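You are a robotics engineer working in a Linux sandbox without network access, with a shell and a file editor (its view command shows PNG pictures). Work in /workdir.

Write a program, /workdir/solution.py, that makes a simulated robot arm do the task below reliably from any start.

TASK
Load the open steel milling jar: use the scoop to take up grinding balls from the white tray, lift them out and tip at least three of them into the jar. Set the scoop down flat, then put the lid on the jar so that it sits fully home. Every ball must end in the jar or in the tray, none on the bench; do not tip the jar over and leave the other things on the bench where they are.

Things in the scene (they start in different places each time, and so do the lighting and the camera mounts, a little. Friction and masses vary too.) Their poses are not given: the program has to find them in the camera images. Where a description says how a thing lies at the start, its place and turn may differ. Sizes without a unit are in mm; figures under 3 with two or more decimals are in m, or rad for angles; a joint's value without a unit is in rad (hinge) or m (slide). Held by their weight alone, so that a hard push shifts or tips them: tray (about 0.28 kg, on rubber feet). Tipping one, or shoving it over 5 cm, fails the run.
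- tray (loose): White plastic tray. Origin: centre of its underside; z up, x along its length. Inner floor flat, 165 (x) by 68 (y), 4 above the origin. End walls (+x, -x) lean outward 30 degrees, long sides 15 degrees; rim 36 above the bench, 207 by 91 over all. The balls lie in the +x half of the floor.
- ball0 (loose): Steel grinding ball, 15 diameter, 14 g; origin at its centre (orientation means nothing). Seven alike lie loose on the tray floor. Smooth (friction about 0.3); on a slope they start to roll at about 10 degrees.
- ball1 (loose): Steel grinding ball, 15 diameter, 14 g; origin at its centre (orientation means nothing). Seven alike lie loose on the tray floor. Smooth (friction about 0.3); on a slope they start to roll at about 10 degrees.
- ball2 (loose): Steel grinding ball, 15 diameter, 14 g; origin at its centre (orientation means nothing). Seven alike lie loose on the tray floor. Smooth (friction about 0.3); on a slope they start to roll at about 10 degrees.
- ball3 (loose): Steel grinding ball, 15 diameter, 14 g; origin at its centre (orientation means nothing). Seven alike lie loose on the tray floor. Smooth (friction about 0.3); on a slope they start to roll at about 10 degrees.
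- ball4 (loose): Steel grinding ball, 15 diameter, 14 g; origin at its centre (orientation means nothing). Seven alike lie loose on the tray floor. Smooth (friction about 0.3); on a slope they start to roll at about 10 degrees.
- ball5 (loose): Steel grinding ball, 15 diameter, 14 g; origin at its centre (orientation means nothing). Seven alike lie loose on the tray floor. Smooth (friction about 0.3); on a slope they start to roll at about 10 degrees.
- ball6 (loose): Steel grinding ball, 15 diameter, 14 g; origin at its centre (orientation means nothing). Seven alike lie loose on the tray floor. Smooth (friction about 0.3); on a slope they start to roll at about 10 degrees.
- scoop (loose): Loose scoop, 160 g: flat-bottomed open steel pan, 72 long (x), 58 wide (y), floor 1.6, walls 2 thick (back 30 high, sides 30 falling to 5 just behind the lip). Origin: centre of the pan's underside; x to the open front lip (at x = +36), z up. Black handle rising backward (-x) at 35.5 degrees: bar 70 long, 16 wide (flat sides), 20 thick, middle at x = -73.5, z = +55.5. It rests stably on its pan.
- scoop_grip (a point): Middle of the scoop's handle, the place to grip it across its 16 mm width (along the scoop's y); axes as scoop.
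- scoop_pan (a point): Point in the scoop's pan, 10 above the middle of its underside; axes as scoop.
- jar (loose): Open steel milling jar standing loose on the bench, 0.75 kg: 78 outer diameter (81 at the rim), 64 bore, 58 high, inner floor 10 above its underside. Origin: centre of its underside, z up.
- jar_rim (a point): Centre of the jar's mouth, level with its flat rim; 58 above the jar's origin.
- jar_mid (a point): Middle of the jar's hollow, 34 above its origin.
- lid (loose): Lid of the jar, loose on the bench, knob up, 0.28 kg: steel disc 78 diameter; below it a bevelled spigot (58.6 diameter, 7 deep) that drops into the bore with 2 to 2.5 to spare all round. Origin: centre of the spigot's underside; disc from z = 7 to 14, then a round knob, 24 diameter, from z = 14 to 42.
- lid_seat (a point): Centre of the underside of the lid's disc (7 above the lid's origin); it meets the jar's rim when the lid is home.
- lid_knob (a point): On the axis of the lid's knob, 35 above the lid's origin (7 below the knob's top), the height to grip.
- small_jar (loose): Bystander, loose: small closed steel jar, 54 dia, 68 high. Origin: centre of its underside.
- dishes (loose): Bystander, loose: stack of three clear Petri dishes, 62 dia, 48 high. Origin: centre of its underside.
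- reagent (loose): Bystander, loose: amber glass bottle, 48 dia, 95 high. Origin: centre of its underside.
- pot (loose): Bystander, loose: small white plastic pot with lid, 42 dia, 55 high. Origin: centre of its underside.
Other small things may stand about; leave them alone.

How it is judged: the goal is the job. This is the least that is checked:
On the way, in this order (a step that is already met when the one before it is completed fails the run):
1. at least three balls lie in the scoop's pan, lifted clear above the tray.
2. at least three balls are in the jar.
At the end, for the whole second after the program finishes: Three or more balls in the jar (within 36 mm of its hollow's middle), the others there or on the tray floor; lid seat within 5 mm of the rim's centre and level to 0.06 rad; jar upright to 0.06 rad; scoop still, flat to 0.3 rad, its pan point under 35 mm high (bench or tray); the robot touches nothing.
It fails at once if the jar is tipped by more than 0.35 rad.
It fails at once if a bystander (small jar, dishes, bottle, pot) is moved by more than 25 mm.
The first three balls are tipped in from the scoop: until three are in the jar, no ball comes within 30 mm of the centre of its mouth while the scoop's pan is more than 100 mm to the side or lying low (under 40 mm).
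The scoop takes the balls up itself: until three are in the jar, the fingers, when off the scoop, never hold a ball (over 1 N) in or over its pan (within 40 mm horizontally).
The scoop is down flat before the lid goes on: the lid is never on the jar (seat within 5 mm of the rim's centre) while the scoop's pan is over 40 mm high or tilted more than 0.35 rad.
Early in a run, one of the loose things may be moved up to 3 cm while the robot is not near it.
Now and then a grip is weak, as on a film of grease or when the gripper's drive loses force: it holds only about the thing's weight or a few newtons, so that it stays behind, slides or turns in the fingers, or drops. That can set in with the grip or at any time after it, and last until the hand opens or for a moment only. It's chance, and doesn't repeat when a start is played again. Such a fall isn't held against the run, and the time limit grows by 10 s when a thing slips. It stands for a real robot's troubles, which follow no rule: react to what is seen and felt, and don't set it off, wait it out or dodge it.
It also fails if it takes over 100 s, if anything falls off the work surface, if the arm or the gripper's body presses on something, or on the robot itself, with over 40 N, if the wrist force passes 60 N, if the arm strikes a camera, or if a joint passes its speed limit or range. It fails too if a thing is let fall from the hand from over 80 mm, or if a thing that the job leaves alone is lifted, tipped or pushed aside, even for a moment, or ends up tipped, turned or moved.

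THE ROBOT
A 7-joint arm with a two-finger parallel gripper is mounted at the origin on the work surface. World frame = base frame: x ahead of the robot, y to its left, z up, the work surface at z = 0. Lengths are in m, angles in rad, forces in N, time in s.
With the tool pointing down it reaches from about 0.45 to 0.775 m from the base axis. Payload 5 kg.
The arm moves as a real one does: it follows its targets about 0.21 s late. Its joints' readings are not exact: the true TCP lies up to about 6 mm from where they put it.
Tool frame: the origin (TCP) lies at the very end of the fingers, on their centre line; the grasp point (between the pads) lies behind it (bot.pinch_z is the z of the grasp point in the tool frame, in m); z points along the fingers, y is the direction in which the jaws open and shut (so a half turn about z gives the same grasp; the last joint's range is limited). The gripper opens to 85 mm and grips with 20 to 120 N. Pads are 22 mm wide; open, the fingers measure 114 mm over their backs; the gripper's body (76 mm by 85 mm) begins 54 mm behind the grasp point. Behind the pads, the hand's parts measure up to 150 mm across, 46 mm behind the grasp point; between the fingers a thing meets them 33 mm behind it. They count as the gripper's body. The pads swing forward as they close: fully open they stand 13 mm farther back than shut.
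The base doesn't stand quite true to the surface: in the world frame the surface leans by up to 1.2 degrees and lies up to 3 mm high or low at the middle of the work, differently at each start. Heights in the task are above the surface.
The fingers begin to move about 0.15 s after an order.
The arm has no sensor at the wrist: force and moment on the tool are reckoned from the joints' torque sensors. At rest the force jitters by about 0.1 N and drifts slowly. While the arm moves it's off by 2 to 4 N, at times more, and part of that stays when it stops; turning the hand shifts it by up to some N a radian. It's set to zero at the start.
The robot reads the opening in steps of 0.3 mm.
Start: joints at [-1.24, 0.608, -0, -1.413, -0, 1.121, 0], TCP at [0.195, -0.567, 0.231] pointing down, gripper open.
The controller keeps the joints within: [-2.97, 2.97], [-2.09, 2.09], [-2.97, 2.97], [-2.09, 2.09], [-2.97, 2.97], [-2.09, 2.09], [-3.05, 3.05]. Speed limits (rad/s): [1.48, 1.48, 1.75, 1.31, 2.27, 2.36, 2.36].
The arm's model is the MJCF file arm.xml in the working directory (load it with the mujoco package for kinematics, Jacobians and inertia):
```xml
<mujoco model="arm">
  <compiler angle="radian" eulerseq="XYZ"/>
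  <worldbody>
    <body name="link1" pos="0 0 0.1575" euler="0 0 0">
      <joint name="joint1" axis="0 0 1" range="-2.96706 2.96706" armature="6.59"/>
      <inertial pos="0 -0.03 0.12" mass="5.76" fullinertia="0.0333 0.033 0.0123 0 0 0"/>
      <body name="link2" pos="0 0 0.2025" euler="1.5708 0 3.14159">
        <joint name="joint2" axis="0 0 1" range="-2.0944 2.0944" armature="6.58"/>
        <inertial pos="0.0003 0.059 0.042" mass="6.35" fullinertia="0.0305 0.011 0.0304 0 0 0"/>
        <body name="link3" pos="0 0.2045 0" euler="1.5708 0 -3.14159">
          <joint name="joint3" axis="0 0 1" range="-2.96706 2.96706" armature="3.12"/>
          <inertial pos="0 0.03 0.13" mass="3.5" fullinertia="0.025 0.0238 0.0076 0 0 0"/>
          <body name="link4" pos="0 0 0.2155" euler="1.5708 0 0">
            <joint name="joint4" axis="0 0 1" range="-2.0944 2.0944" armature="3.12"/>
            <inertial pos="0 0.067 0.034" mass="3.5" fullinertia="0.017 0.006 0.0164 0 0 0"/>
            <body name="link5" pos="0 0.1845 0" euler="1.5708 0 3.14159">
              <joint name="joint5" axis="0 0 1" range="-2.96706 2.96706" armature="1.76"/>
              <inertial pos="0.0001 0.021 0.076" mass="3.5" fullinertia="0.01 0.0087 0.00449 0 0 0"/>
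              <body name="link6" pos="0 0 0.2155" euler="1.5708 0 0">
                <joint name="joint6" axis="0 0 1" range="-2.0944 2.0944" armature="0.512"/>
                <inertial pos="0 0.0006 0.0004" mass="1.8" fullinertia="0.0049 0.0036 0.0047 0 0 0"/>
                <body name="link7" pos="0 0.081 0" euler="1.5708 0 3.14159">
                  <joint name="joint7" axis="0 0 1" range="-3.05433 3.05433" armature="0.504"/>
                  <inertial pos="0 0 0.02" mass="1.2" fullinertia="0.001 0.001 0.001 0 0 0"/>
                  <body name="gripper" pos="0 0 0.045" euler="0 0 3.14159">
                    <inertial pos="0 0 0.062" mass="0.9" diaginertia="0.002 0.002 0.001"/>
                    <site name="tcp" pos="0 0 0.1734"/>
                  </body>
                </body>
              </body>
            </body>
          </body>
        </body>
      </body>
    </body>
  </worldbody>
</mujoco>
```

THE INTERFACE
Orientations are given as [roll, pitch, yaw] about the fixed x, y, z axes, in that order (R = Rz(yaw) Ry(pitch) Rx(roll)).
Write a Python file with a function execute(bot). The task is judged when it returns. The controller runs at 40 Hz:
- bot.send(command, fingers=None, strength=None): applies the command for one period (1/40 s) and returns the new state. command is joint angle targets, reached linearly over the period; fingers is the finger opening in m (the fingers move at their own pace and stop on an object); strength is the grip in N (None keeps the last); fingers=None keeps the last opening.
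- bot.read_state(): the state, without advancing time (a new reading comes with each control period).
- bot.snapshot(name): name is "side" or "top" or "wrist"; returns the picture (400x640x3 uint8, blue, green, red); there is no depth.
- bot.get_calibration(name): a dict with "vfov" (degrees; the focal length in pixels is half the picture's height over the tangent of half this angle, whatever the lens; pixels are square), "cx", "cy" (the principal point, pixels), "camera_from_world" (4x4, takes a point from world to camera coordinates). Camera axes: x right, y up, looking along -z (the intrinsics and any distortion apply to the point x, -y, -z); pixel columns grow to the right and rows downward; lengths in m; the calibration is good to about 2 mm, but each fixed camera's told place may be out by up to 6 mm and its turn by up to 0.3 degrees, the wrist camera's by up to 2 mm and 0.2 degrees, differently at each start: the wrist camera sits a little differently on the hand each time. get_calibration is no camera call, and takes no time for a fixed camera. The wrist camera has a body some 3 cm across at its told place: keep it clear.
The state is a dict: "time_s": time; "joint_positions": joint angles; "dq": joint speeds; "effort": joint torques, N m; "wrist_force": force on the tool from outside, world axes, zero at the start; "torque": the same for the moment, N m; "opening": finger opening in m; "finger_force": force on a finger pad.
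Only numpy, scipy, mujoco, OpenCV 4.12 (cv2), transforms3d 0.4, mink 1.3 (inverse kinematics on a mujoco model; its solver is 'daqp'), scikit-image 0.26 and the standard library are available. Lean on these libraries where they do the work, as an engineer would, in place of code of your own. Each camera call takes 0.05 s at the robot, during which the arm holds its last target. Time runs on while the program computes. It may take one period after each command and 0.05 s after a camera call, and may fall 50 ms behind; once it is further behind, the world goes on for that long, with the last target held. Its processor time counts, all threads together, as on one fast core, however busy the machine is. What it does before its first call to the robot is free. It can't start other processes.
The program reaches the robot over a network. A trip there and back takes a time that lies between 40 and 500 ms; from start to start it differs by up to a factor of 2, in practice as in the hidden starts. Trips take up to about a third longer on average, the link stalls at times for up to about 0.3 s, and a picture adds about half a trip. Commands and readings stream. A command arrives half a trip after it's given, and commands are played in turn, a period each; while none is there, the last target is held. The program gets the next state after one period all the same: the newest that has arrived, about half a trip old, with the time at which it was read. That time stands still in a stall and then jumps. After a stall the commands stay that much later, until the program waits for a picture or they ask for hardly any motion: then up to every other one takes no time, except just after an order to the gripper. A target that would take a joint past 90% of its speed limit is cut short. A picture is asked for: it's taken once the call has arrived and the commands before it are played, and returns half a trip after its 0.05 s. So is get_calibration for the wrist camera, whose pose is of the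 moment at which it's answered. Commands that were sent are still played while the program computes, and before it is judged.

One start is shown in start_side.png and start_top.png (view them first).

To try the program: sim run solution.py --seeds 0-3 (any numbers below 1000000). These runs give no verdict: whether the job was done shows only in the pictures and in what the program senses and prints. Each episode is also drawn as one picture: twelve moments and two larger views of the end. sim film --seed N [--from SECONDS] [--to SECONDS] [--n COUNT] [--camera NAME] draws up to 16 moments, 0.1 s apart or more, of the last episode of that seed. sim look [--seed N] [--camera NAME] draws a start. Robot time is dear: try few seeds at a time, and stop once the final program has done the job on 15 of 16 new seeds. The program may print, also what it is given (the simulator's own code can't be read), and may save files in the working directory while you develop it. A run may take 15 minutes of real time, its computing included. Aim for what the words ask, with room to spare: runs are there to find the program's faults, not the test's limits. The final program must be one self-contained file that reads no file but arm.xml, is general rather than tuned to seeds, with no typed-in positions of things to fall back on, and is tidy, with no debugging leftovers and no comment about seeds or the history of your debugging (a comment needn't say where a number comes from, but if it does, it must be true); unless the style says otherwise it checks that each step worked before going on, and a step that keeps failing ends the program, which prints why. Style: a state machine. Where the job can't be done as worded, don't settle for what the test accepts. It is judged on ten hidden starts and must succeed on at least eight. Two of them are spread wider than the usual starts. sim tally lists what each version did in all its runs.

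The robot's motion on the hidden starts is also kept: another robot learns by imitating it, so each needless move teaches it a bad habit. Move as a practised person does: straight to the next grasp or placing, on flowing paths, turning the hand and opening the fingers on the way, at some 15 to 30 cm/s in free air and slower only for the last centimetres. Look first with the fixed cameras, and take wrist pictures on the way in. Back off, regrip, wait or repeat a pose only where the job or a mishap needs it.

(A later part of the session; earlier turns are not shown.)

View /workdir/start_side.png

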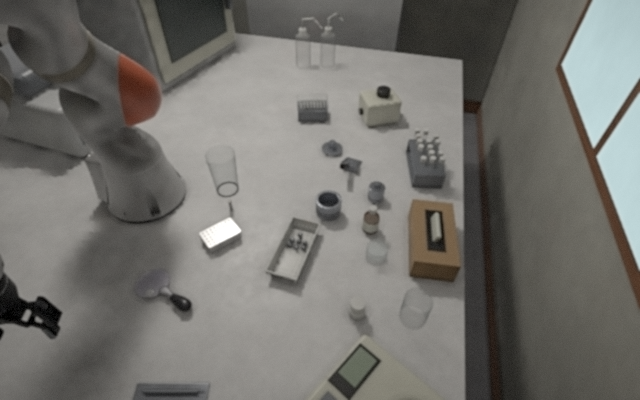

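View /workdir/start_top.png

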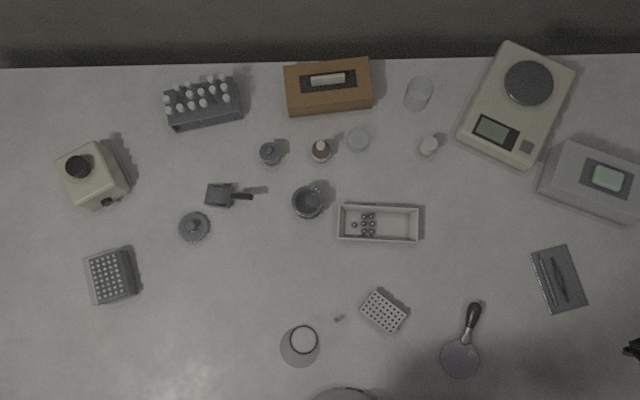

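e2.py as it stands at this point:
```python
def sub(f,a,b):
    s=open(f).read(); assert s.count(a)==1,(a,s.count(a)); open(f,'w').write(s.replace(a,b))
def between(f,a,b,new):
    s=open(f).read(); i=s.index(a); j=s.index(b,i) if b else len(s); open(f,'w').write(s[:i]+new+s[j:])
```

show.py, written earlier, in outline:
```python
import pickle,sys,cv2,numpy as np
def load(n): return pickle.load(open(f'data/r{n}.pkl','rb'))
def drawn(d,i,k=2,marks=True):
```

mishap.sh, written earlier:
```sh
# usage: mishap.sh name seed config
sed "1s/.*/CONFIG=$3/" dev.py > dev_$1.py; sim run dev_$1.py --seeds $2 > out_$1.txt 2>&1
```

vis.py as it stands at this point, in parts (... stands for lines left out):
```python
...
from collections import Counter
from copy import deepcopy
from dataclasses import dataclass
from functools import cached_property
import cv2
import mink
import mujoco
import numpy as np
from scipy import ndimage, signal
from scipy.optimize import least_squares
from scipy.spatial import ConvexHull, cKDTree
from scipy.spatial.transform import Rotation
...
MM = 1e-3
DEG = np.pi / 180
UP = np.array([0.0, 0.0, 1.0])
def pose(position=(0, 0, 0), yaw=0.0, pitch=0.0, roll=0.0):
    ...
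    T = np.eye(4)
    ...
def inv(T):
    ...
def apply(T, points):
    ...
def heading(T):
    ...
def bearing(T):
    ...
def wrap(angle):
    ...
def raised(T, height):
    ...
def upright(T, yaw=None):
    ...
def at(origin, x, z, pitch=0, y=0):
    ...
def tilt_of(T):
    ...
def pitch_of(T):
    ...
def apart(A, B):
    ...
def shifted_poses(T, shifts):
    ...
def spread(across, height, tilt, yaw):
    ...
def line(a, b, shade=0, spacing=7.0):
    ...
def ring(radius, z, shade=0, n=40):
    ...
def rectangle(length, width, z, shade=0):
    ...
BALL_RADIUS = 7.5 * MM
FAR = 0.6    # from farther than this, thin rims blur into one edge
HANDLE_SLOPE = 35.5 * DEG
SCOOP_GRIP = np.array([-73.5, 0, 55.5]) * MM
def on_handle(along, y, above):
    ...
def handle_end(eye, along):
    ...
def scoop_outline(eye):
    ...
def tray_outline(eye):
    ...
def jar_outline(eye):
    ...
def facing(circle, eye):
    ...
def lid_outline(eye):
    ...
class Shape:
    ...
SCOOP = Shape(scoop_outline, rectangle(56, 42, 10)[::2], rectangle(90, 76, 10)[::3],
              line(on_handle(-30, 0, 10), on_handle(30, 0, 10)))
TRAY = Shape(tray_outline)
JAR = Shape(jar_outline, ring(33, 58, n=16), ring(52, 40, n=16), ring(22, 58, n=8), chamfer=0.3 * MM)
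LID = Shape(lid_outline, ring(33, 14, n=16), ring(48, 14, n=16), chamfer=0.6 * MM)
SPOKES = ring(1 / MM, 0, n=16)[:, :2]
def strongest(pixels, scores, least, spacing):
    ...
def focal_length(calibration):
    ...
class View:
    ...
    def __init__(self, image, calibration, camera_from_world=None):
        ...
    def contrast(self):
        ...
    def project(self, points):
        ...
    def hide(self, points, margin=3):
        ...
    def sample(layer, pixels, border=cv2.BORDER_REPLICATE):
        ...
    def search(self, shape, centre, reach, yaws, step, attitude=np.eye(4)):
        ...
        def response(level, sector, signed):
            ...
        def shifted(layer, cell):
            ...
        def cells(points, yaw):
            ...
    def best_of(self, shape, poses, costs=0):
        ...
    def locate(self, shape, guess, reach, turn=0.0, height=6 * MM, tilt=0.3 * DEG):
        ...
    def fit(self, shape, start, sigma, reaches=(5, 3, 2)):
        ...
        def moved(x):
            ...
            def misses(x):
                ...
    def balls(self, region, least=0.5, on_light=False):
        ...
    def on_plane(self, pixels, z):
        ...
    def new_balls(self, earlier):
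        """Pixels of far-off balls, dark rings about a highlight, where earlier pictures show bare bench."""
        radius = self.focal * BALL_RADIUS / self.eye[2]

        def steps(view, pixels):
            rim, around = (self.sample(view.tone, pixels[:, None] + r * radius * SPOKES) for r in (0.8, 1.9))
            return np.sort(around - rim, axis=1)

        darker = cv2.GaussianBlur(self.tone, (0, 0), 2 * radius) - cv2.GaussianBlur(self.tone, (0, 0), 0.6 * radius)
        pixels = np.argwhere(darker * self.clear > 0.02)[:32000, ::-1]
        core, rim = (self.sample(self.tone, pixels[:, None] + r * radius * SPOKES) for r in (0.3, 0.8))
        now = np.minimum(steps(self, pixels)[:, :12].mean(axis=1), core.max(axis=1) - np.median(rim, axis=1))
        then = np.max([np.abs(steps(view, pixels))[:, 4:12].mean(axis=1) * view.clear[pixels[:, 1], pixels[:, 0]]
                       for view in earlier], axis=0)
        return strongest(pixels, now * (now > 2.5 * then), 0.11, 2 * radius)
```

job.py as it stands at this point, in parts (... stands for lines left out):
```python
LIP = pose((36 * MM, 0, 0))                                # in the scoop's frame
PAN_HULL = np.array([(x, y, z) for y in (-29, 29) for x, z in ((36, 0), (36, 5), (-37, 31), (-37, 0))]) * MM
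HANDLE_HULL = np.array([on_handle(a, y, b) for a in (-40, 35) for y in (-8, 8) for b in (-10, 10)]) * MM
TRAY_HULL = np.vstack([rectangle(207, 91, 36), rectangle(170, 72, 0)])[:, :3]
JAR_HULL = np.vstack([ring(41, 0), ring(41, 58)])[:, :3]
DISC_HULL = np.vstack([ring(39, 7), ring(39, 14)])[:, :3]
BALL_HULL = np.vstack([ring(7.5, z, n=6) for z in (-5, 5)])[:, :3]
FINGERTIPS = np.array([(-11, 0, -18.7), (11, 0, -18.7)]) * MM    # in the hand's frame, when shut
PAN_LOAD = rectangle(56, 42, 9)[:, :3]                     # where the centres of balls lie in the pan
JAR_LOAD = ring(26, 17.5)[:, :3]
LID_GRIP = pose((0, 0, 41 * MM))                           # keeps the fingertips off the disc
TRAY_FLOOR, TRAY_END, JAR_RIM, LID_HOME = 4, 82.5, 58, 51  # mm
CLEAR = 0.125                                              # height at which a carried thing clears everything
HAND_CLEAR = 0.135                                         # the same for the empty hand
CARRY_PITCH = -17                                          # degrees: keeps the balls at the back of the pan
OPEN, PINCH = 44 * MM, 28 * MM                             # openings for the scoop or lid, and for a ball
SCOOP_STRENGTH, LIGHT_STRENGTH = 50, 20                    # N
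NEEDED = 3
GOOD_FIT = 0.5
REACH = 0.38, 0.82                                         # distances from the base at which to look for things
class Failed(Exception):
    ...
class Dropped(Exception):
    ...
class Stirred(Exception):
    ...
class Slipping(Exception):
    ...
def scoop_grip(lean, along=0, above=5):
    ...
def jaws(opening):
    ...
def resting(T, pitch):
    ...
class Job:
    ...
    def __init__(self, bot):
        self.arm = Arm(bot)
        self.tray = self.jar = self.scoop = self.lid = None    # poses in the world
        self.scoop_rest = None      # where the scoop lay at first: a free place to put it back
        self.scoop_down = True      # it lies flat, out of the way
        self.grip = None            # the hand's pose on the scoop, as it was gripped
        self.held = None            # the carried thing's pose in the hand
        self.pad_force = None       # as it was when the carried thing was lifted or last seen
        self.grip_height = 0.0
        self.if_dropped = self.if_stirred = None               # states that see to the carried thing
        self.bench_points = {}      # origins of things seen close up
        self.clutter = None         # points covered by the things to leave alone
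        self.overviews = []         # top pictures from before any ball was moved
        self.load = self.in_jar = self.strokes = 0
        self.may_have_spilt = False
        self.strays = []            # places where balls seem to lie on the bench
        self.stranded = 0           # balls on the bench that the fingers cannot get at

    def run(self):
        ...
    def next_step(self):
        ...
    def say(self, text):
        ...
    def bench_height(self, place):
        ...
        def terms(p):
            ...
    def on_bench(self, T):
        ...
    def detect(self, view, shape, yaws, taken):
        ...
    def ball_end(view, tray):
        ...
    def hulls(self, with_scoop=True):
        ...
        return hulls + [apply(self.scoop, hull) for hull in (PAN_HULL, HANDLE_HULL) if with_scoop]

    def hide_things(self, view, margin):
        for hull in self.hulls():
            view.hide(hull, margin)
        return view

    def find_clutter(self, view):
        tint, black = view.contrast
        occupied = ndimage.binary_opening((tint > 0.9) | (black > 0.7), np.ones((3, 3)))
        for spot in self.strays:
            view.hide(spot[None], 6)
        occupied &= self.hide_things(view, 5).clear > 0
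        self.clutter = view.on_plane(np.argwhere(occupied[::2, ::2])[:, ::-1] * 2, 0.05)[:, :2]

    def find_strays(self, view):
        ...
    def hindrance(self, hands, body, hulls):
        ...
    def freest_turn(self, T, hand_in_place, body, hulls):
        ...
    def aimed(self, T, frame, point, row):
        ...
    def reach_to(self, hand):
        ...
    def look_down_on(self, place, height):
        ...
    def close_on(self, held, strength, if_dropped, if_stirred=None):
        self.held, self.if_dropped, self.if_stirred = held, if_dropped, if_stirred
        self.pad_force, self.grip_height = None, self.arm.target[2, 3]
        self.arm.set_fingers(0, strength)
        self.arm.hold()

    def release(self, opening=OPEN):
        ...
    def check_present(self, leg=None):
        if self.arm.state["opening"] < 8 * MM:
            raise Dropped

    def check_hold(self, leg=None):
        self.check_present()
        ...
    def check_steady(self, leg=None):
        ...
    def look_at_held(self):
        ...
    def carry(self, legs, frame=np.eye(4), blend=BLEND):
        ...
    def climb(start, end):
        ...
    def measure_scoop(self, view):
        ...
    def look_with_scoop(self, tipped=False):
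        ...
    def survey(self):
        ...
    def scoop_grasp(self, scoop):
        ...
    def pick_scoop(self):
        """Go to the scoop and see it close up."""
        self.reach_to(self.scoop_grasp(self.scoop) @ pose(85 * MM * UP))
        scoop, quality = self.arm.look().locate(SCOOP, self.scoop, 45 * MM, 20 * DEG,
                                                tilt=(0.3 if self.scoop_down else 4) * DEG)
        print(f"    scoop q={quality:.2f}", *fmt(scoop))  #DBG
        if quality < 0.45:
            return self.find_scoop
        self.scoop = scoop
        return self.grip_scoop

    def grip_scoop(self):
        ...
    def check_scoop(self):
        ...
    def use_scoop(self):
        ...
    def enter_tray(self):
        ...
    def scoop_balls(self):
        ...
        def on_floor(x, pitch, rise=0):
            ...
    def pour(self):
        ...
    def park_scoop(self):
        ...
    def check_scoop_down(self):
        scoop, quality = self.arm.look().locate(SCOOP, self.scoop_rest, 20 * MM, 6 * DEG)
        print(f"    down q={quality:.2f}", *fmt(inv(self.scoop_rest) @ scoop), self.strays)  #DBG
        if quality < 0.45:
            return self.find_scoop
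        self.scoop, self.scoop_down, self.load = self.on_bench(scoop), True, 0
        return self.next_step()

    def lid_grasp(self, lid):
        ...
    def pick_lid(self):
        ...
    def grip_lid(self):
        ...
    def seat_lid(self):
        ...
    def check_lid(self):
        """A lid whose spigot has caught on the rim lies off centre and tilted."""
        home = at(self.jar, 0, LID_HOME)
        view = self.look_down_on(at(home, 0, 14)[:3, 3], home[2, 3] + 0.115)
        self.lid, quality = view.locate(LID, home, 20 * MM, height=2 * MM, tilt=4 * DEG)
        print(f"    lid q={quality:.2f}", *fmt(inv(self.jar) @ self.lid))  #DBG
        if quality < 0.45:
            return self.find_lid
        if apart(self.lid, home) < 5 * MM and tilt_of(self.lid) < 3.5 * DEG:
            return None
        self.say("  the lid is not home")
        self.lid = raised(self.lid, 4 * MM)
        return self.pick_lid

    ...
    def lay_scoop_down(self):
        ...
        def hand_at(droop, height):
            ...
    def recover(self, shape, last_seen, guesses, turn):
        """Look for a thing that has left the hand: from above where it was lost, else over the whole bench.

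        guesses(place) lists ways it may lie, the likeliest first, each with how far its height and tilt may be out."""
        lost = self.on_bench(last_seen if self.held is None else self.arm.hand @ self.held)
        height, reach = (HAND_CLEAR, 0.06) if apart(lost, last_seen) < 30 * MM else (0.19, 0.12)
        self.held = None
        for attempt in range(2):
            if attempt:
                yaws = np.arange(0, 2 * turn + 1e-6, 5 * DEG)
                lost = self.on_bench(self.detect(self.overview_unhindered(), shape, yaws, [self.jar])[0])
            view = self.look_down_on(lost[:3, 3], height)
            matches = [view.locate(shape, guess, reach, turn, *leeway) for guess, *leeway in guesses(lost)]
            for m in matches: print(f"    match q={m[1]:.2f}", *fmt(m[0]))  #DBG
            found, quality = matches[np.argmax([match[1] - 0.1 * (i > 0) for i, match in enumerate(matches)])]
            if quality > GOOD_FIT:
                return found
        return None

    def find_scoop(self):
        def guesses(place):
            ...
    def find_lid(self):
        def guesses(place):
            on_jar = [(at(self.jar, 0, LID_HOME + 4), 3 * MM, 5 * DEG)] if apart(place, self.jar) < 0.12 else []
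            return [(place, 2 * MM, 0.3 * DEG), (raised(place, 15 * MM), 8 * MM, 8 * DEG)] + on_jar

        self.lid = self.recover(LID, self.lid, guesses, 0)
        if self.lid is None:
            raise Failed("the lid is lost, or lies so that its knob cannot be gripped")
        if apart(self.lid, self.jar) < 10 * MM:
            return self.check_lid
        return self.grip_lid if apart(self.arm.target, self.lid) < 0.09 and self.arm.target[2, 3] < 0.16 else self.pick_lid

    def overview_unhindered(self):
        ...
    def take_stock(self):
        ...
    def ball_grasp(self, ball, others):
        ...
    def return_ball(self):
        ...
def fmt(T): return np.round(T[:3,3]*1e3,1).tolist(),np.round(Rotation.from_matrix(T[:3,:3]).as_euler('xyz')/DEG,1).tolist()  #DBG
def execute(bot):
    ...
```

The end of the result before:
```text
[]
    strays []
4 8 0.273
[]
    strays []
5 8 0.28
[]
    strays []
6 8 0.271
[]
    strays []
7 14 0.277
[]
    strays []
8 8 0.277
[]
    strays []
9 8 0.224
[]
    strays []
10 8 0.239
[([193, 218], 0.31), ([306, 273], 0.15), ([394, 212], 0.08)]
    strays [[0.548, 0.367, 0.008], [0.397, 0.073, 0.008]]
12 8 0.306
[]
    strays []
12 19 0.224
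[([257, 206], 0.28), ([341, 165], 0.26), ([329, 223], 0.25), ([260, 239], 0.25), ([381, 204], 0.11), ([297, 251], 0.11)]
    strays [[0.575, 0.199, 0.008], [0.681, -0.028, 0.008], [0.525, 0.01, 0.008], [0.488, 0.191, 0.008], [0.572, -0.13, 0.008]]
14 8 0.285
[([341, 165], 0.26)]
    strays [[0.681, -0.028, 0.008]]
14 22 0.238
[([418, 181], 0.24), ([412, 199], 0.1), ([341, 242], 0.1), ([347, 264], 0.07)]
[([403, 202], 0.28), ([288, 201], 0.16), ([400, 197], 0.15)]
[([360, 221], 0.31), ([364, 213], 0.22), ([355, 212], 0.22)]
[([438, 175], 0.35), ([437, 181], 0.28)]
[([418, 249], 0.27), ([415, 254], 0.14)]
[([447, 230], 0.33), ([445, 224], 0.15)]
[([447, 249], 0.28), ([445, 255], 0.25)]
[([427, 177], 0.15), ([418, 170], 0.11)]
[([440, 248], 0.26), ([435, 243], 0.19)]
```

```bash
cd /workdir && python - <<'EOF'
from e2 import *
sub('vis.py','''        core, rim = (self.sample(self.tone, pixels[:, None] + r * radius * SPOKES) for r in (0.3, 0.8))
        now = np.minimum(steps(self, pixels)[:, :12].mean(axis=1), core.max(axis=1) - np.median(rim, axis=1))
''','''        now = steps(self, pixels)[:, :12].mean(axis=1)
''')
sub('vis.py','dark rings about a highlight, where earlier pictures show bare bench.','dark rings on a lighter bench, where earlier pictures show bare bench.')
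EOF
cat vis.py arm.py job.py > build.py; (bash mishap.sh a 11 "('pour',1.2,.022,12)" & bash mishap.sh b 7 "('enter tray',1.9,.022,12)" & bash mishap.sh c 12 "('seat lid',1.3,.034,12)"; wait); cat out_a.txt out_b.txt out_c.txt
```

```text
seed 11: stopped at 52.33 s: the force at the wrist passed 60 N (52.33 s, 1.8 s of it while the program computed)
  peaks (forces smoothed over 0.04 s; joint_speed as a share of its limit): {'wrist_N': 69.06, 'joint_speed': 0.7}
  printed:
      0.1 s  survey
    [0.99, 0.51, 0.6]
        tray 0.87 [573.2, -178.2, 0.0] [0.0, 0.0, 76.7]
    [1.82, 1.23, 0.85]
        jar 0.99 [449.2, -21.7, 0.0] [0.0, 0.0, 0.0]
    [1.88, 1.33, 0.99]
        scoop 0.73 [477.6, 294.6, 0.0] [0.0, 0.0, 83.9]
    [1.35, 0.91, 0.82]
        lid 0.84 [614.3, 266.6, 0.0] [0.0, 0.0, -0.0]
      0.3 s  pick scoop
        scoop q=0.71 [490.1, 279.7, -6.4] [-0.1, -0.0, 82.7]
      5.3 s  grip scoop
        tray top q=0.77 [573.6, -177.9, -0.1] [-0.0, -0.1, 76.6]
      7.3 s  enter tray
        held q=0.68 [35.9, 0.1, -0.2] [0.0, 0.0, 0.6]
        load 0
        tray q=0.94 [582.6, -173.0, -3.8] [-0.1, 0.0, 77.1]
        touch [-6.0, -0.0, 5.3] [-0.0, 5.0, -0.0]
     12.7 s  scoop balls
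        held q=0.82 [36.0, -0.5, -0.1] [0.0, 0.0, 0.2]
        load 5
     16.4 s    5 balls in the pan
     16.4 s  pour
       ### forced drop
     18.3 s    the scoop is slipping
     18.3 s  lay scoop down
     18.8 s    it has slipped out of the fingers
     18.8 s  find scoop
        match q=0.81 [419.9, -126.4, -6.3] [-0.5, -0.5, 71.4]
        match q=0.68 [423.0, -117.8, 23.8] [4.6, -42.6, 68.9]
        match q=0.77 [420.2, -125.9, -5.4] [-0.3, -4.9, 71.4]
        match q=0.60 [417.5, -134.8, -10.4] [-3.1, 13.1, 73.1]
     20.2 s  take stock
        strays [[0.381, -0.022, 0.008], [0.36, -0.093, 0.008], [0.411, -0.053, 0.008], [0.317, -0.044, 0.008], [0.428, -0.202, 0.008], [0.431, -0.186, 0.008]]
     24.5 s    0 balls in the jar, 6 places to clear on the bench
     24.5 s  return ball
        balls []
     26.6 s  return ball
        balls [[0.367, -0.087, 0.003]]
        grasp 2.7254862846285395 [375.2, -86.5, 17.9] [0.0, 12.0, 1.1]
     33.7 s  return ball
        balls [[0.416, -0.05, 0.003]]
        grasp 1.4942279319718268 [412.0, -54.5, 15.8] [0.0, 0.0, 47.0]
     40.6 s  return ball
        balls [[0.387, -0.017, 0.003]]
        grasp 2.794702746003061 [394.3, -14.8, 17.5] [-0.0, 12.0, 17.1]
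     48.2 s  return ball
        balls [[0.325, -0.039, 0.003]]
        grasp 4.8658337845640105 [325.7, -39.2, 18.4] [0.0, 22.0, 16.9]
seed 11 drawn, picture: /workdir/pics/film_21_11.png
1 run
seed 7: ran (58.2 s, 2.43 s of it while the program computed)
  peaks (forces smoothed over 0.04 s; joint_speed as a share of its limit): {'wrist_N': 34.12, 'joint_speed': 0.62}
  printed:
      0.1 s  survey
    [1.14, 0.64, 0.65]
        tray 0.90 [510.0, -243.9, 0.0] [0.0, 0.0, 82.0]
    [1.99, 1.22, 0.86]
        jar 0.94 [502.6, -13.4, 0.0] [0.0, 0.0, -0.0]
    [1.94, 1.36, 1.13]
        scoop 0.84 [476.5, 315.7, 0.0] [0.0, 0.0, 81.2]
    [1.41, 0.89, 0.68]
        lid 0.80 [571.2, 395.2, 0.0] [0.0, 0.0, 0.0]
      0.4 s  pick scoop
        scoop q=0.75 [476.5, 320.1, 5.6] [-0.1, -0.2, 80.9]
      5.3 s  grip scoop
        tray top q=0.86 [509.8, -244.5, -0.1] [0.0, 0.0, 82.1]
      7.3 s  enter tray
       ### forced drop
      9.6 s    the scoop is slipping
      9.6 s  lay scoop down
     10.0 s    it has slipped out of the fingers
     10.0 s  find scoop
        match q=0.92 [481.0, -80.5, -2.4] [0.1, -0.2, 75.8]
        match q=0.60 [484.8, -73.8, 19.4] [3.8, -40.1, 70.6]
        match q=0.67 [482.4, -75.8, -1.3] [-1.4, -12.0, 76.3]
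        match q=0.80 [479.2, -85.6, -3.4] [1.8, 9.9, 75.0]
     11.3 s  pick scoop
        scoop q=0.84 [482.0, -80.4, -1.3] [0.0, -0.3, 75.6]
     13.1 s  grip scoop
     15.1 s  enter tray
     16.5 s    something moved in the fingers
     16.5 s  check scoop
        held q=0.64 [21.6, 0.1, -23.4] [-0.1, 10.0, -0.2]
     17.0 s    the scoop is slipping
     17.0 s  lay scoop down
        held q=0.64 [21.5, -0.3, -23.6] [-0.2, 10.0, -0.4]
        held q=0.64 [21.4, -0.1, -23.8] [-0.2, 10.1, -0.2]
     22.7 s  check scoop down
        down q=0.62 [-0.8, -1.3, 1.2] [-0.1, -0.2, -0.9] []
     23.1 s  pick scoop
        scoop q=0.71 [476.5, 319.8, 5.8] [-0.1, -0.2, 80.5]
     24.7 s  grip scoop
     26.7 s  enter tray
        held q=0.70 [35.9, 0.3, -0.2] [-0.0, -0.1, -0.1]
        load 0
        tray q=0.83 [512.3, -239.2, -3.9] [0.0, -0.0, 83.7]
        touch [-6.0, -0.0, 4.5] [-0.0, 5.0, -0.0]
     32.6 s  scoop balls
        held q=0.79 [35.8, 0.3, -0.8] [-0.0, -0.0, -0.1]
        load 5
     36.2 s    5 balls in the pan
     36.2 s  pour
        held q=0.82 [35.8, 0.2, -1.0] [-0.0, -0.1, -0.1]
        load 5
        jar q=0.81 [504.3, -6.0, 0.0] [-0.0, -0.1, 83.8] [502.6, -13.4, -0.0] [0.0, 0.0, 83.8]
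        held q=0.54 [35.2, 0.6, -2.0] [-0.1, 0.5, 0.2]
        load 0
     41.3 s    5 tipped in, 4 to be seen past the lip
     41.3 s  park scoop
        touch True [0.3, -0.6, -1.3] [-0.1, -0.0, -0.0]
        strays []
     45.4 s  pick lid
        lid q=0.88 [589.6, 407.5, 6.4] [-0.0, -0.1, -0.0] [571.2, 395.2, 6.3] [0.0, 0.0, 0.0]
     47.7 s  grip lid
     49.7 s  seat lid
        lid held q=0.97 [0.2, 0.4, -39.3] [-0.0, -0.1, -0.0]
        jar q=0.82 [502.9, -7.3, 0.1] [-0.0, -0.0, 80.8] [504.3, -6.0, 0.1] [0.0, 0.0, 80.8]
        touch [-0.0, 0.0, 53.5] [0.0, 0.0, -0.0]
     55.3 s  check lid
        lid q=0.85 [0.8, 0.8, 52.2] [-0.0, 0.1, -0.0]
     56.8 s  done: 5 balls in the jar, lid home
    saved 15
seed 7 drawn, picture: /workdir/pics/film_20_7.png
1 run
seed 12: stopped at 37.43 s: the force at the wrist passed 60 N (37.43 s, 1.77 s of it while the program computed)
  peaks (forces smoothed over 0.04 s; joint_speed as a share of its limit): {'wrist_N': 75.38, 'joint_speed': 0.65}
  printed:
      0.1 s  survey
    [1.21, 0.72, 0.74]
        tray 0.88 [501.7, -67.6, 0.0] [0.0, 0.0, 80.7]
    [1.95, 0.86, 0.91]
        jar 0.96 [700.6, -12.0, 0.0] [0.0, 0.0, -0.0]
    [1.84, 1.26, 1.03]
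        scoop 0.75 [471.0, 306.2, 0.0] [0.0, 0.0, 95.7]
    [1.48, 0.83, 0.79]
        lid 0.85 [623.6, 270.5, 0.0] [0.0, 0.0, -0.0]
      0.4 s  pick scoop
        scoop q=0.74 [470.2, 307.2, -1.9] [-0.0, -0.1, 94.8]
      5.5 s  grip scoop
        tray top q=0.81 [501.9, -66.4, -0.0] [0.0, -0.0, 80.7]
      7.4 s  enter tray
        held q=0.57 [35.7, 0.4, -0.0] [-0.0, 0.0, 0.4]
        load 0
        tray q=0.79 [502.0, -61.8, -3.7] [-0.1, -0.0, 81.0]
        touch [-6.0, 0.1, 9.3] [0.0, 5.0, -0.0]
     12.1 s  scoop balls
        held q=0.71 [36.0, -0.0, 0.6] [-0.1, -0.1, 0.1]
        load 6
     15.8 s    6 balls in the pan
     15.8 s  pour
        held q=0.66 [36.0, -0.2, 0.8] [-0.1, -0.0, -0.1]
        load 6
        jar q=0.61 [725.3, 9.8, -2.7] [-0.0, -0.0, 80.6] [700.6, -12.0, -2.8] [0.0, 0.0, 80.6]
        held q=0.70 [36.2, 0.1, 1.2] [-0.0, -0.1, 0.0]
        load 6
        jar q=0.66 [724.5, 9.6, -3.4] [0.0, 0.0, 80.6] [725.3, 9.8, -2.7] [0.0, 0.0, 80.6]
        held q=0.55 [36.5, 0.3, 1.6] [-0.0, -0.2, 0.2]
        load 0
     22.7 s    6 tipped in, 2 to be seen past the lip
     22.7 s  park scoop
        touch True [-0.0, -0.0, 0.6] [0.0, 0.0, -0.0]
        strays []
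     26.7 s  pick lid
        lid q=0.82 [619.8, 274.8, -1.8] [-0.0, -0.1, -0.0] [623.6, 270.5, -2.3] [0.0, 0.0, -0.0]
     28.9 s  grip lid
     31.1 s  seat lid
       ### forced drop
     33.7 s    it has slipped out of the fingers
     33.7 s  find lid
        match q=0.56 [718.0, 5.5, -3.5] [0.0, -0.0, 94.6]
        match q=0.75 [721.2, -4.2, 0.3] [-0.3, -5.2, 94.6]
        match q=0.75 [721.6, 3.1, 51.1] [1.1, -1.1, 80.6]
     34.9 s  pick lid
        lid q=0.61 [718.8, 6.8, -3.5] [0.0, -0.0, 94.6] [721.2, -4.2, -3.3] [0.0, 0.0, 94.6]
     36.3 s  grip lid
seed 12 drawn, picture: /workdir/pics/film_19_12.png
1 run
```

View /workdir/pics/film_21_11.png

```bash
cd /workdir && sim film --seed 12 --from 32.4 --to 37.4 --n 16 --camera wrist; sim film --seed 11 --from 49 --to 52.3 --n 12 --camera wrist
```

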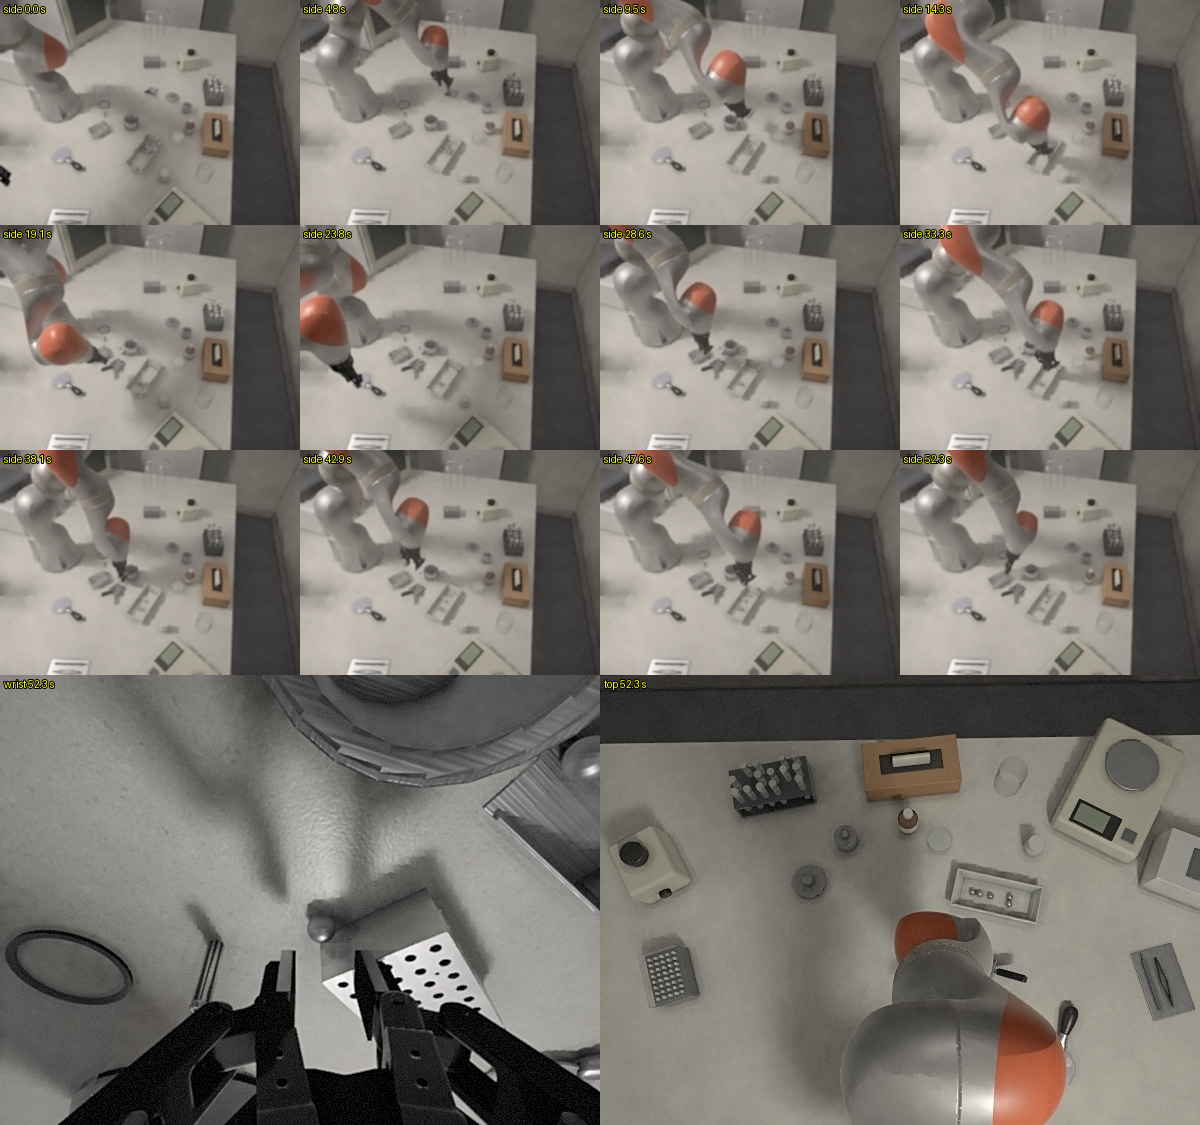

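```text
picture: /workdir/pics/part_6_12.png
picture: /workdir/pics/part_7_11.png
```

View /workdir/pics/part_6_12.png

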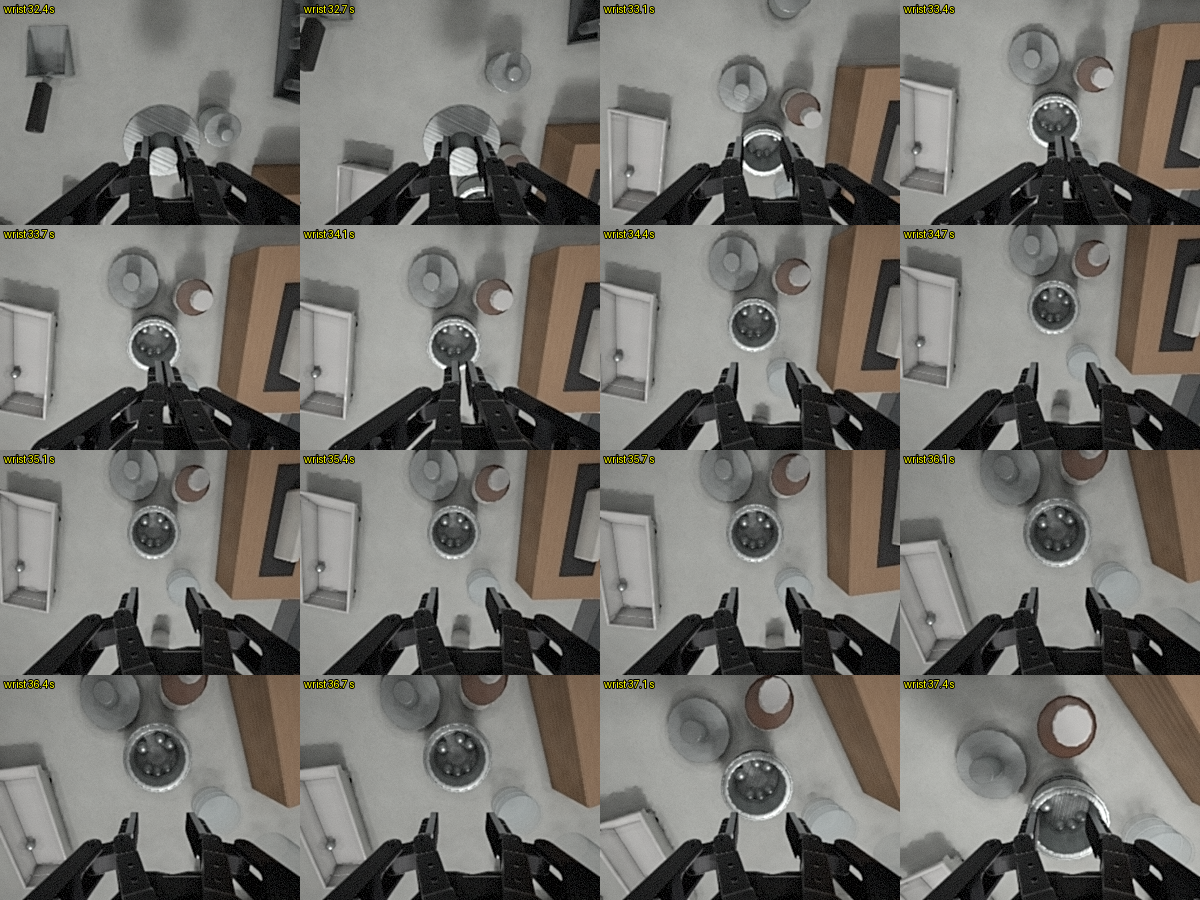

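```bash
cd /workdir && cat > t_open.py <<'EOF'
from show import *
for n in range(3,16):
    d=load(n);cal=d['cal']['wrist'][0];out=[]
    J=[x for x in d['notes'] if x[1]=='JAR' and d['pics'][x[0]][0]=='wrist']
    if not J: continue
    jar=J[-1][3];seen=set()
    for x in d['notes']:
        i=x[0]
        if d['pics'][i][0]!='wrist' or i in seen: continue
        seen.add(i)
        v=View(d['pics'][i][1],cal,x[5]);v.clear=np.unpackbits(x[6]).reshape(400,640)
        px=v.project(at(jar,0,58)[:3,3])
        if not(100<px[0]<540 and 40<px[1]<230): continue
        T,q=v.locate(JAR,jar,15*MM,height=MM)
        def tone(r):
            p=v.project(apply(T,ring(r,58)[:,:3]));return v.sample(v.tone,p)
        out.append(f"{i}{'*' if i==len(d['pics'])-1 else ''}:q{q:.2f} d{np.median(tone(35.5)-tone(29)):.2f}")
    print(n,*out,sep='  ')
EOF
python t_open.py
```

```text
3  7:q0.71 d1.53  8:q0.56 d0.52  11:q0.56 d0.07  12*:q0.40 d0.03
4  6:q0.79 d0.88  7:q0.59 d0.38  11:q0.50 d0.00  12*:q0.40 d0.03
5  6:q0.62 d0.61  7:q0.57 d0.35  13:q0.52 d0.04  14*:q0.34 d0.05
6  6:q0.77 d0.34  7:q0.51 d0.39  14:q0.56 d0.05  15*:q0.34 d0.02
7  12:q0.68 d0.34  13:q0.45 d0.33  17:q0.47 d0.02  18:q0.34 d0.03  19:q0.41 d0.03  20:q0.54 d0.02  21*:q0.36 d0.02
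8  6:q0.70 d0.66  7:q0.53 d0.45  11:q0.44 d0.04  12*:q0.43 d0.07
9  6:q0.81 d0.89  7:q0.65 d0.46  11:q0.51 d0.05  12*:q0.36 d0.04
10  6:q0.66 d0.53  7:q0.46 d0.31  11:q0.52 d0.00  12*:q0.34 d0.04
11  6:q0.57 d0.41  7:q0.61 d0.46  11:q0.60 d0.17  12*:q0.40 d0.04
12  7:q0.98 d0.49  17:q0.74 d0.84  18:q0.61 d0.41  21:q0.55 d0.04  22*:q0.39 d0.05
13  9:q0.72 d0.41  10:q0.59 d0.44  13:q0.64 d0.18  14*:q0.42 d0.05
14  7:q0.98 d0.48  20:q0.74 d0.84  21:q0.64 d0.45  25:q0.51 d0.07  26*:q0.38 d0.04
15  4:q0.96 d0.71  13:q0.73 d0.65  14:q0.56 d0.63  17:q0.49 d0.05  18*:q0.49 d0.06
```

```bash
cd /workdir && python - <<'EOF'
from e2 import *
sub('job.py','''    def find_clutter(self, view):
        tint, black = view.contrast
        occupied = ndimage.binary_opening((tint > 0.9) | (black > 0.7), np.ones((3, 3)))
''','''    def jar_is_open(self, view):
        """The open jar is as wide as the lid, but darker inside its rim."""
        jar, _ = view.locate(JAR, self.jar, 15 * MM, height=MM)
        rim, bore = (view.sample(view.tone, view.project(apply(jar, ring(r, JAR_RIM)[:, :3]))) for r in (35.5, 29))
        return np.median(rim - bore) > 0.18

    def find_clutter(self, view):
        tint, black = view.contrast
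        detail = cv2.blur(np.abs(view.tone - cv2.medianBlur(view.tone, 5)), (5, 5))
        occupied = ndimage.binary_opening((tint > 0.9) | (black > 0.7) | (detail > 0.04), np.ones((3, 3)))
''')
sub('job.py','''        if self.arm.state["opening"] < 8 * MM:
            raise Dropped
''','''        if self.arm.state["opening"] < 8 * MM:
            raise Dropped
        if self.arm.state["finger_force"] > 0.3:
            self.last_felt = self.arm.hand @ self.held
''')
sub('job.py','''        self.pad_force, self.grip_height = None, self.arm.target[2, 3]
''','''        self.pad_force, self.grip_height, self.last_felt = None, self.arm.target[2, 3], self.arm.target @ held
''')
sub('job.py','''        self.grip_height = 0.0
''','''        self.grip_height = 0.0
        self.last_felt = None       # where the carried thing was when the pads last pressed on it
''')
sub('job.py','''        lost = self.on_bench(last_seen if self.held is None else self.arm.hand @ self.held)
''','''        lost = last_seen
        if self.held is not None:    # it flies on a little after leaving the fingers
            lost = pose(0.3 * (self.arm.hand @ self.held - self.last_felt)[:3, 3]) @ self.last_felt
        lost = self.on_bench(lost)
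''')
sub('job.py','''            matches = [view.locate(shape, guess''','''            if self.jar_is_open(view):
                view.hide(apply(self.jar, JAR_HULL))
            matches = [view.locate(shape, guess''')
sub('job.py','''        if apart(self.lid, self.jar) < 10 * MM:
            return self.check_lid''','''        if apart(self.lid, self.jar) < 45 * MM:
            return self.check_lid''')
sub('job.py','''view.locate(LID, home, 20 * MM, height=2 * MM, tilt=4 * DEG)''','''view.locate(LID, home, 35 * MM, height=2 * MM, tilt=4 * DEG)''')
sub('job.py','''        if quality < 0.45:
            return self.find_lid
        if apart(self.lid, home)''','''        if quality < 0.45 or self.jar_is_open(view):
            return self.find_lid
        if apart(self.lid, home)''')
EOF
cat vis.py arm.py job.py > build.py
cat > t_cl.py <<'EOF'
from show import *
ims=[]
for n,i in ((14,8),(12,8),(3,0),(6,0),(7,0),(10,0)):
    d=load(n);c=d['cal']['top'][0]
    v=View(d['pics'][i][1],c)
    q=d['pics'][i][2]['joint_positions']
    cfg=mink.Configuration(mujoco.MjModel.from_xml_path('arm.xml'));cfg.update(q)
    j=[*cfg.data.xpos[1:],cfg.get_transform_frame_to_world('tcp','site').translation()];g=ring(105,0,n=12)[:,:3]
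    for a,b in zip(j,j[1:]): v.hide(np.vstack([a+g,b+g]))
    J=Job.__new__(Job);J.strays=[]
    for name in('TRAY','JAR','LID','SCOOP'):
        c_=[x for x in d['notes'] if x[1]==name and x[0]<=i and x[4]>.6 and abs(x[3][2,3])<.008]
        last=max(x[0] for x in c_);setattr(J,name.lower(),max((x for x in c_ if x[0]==last),key=lambda x:x[4])[3])
    J.find_clutter(v)
    b=cv2.resize(cv2.convertScaleAbs(v.image,alpha=1.4),None,fx=1.5,fy=1.5)
    for x in v.project(np.c_[J.clutter,np.full(len(J.clutter),.05)]): cv2.circle(b,tuple((x*1.5).astype(int)),1,(0,0,255),-1)
    ims.append(b[60:520,150:810])
cv2.imwrite('m.png',sheet(ims,3))
EOF
python t_cl.py; python plot.py 15 12 18
```

View /workdir/m.png

View /workdir/p.png

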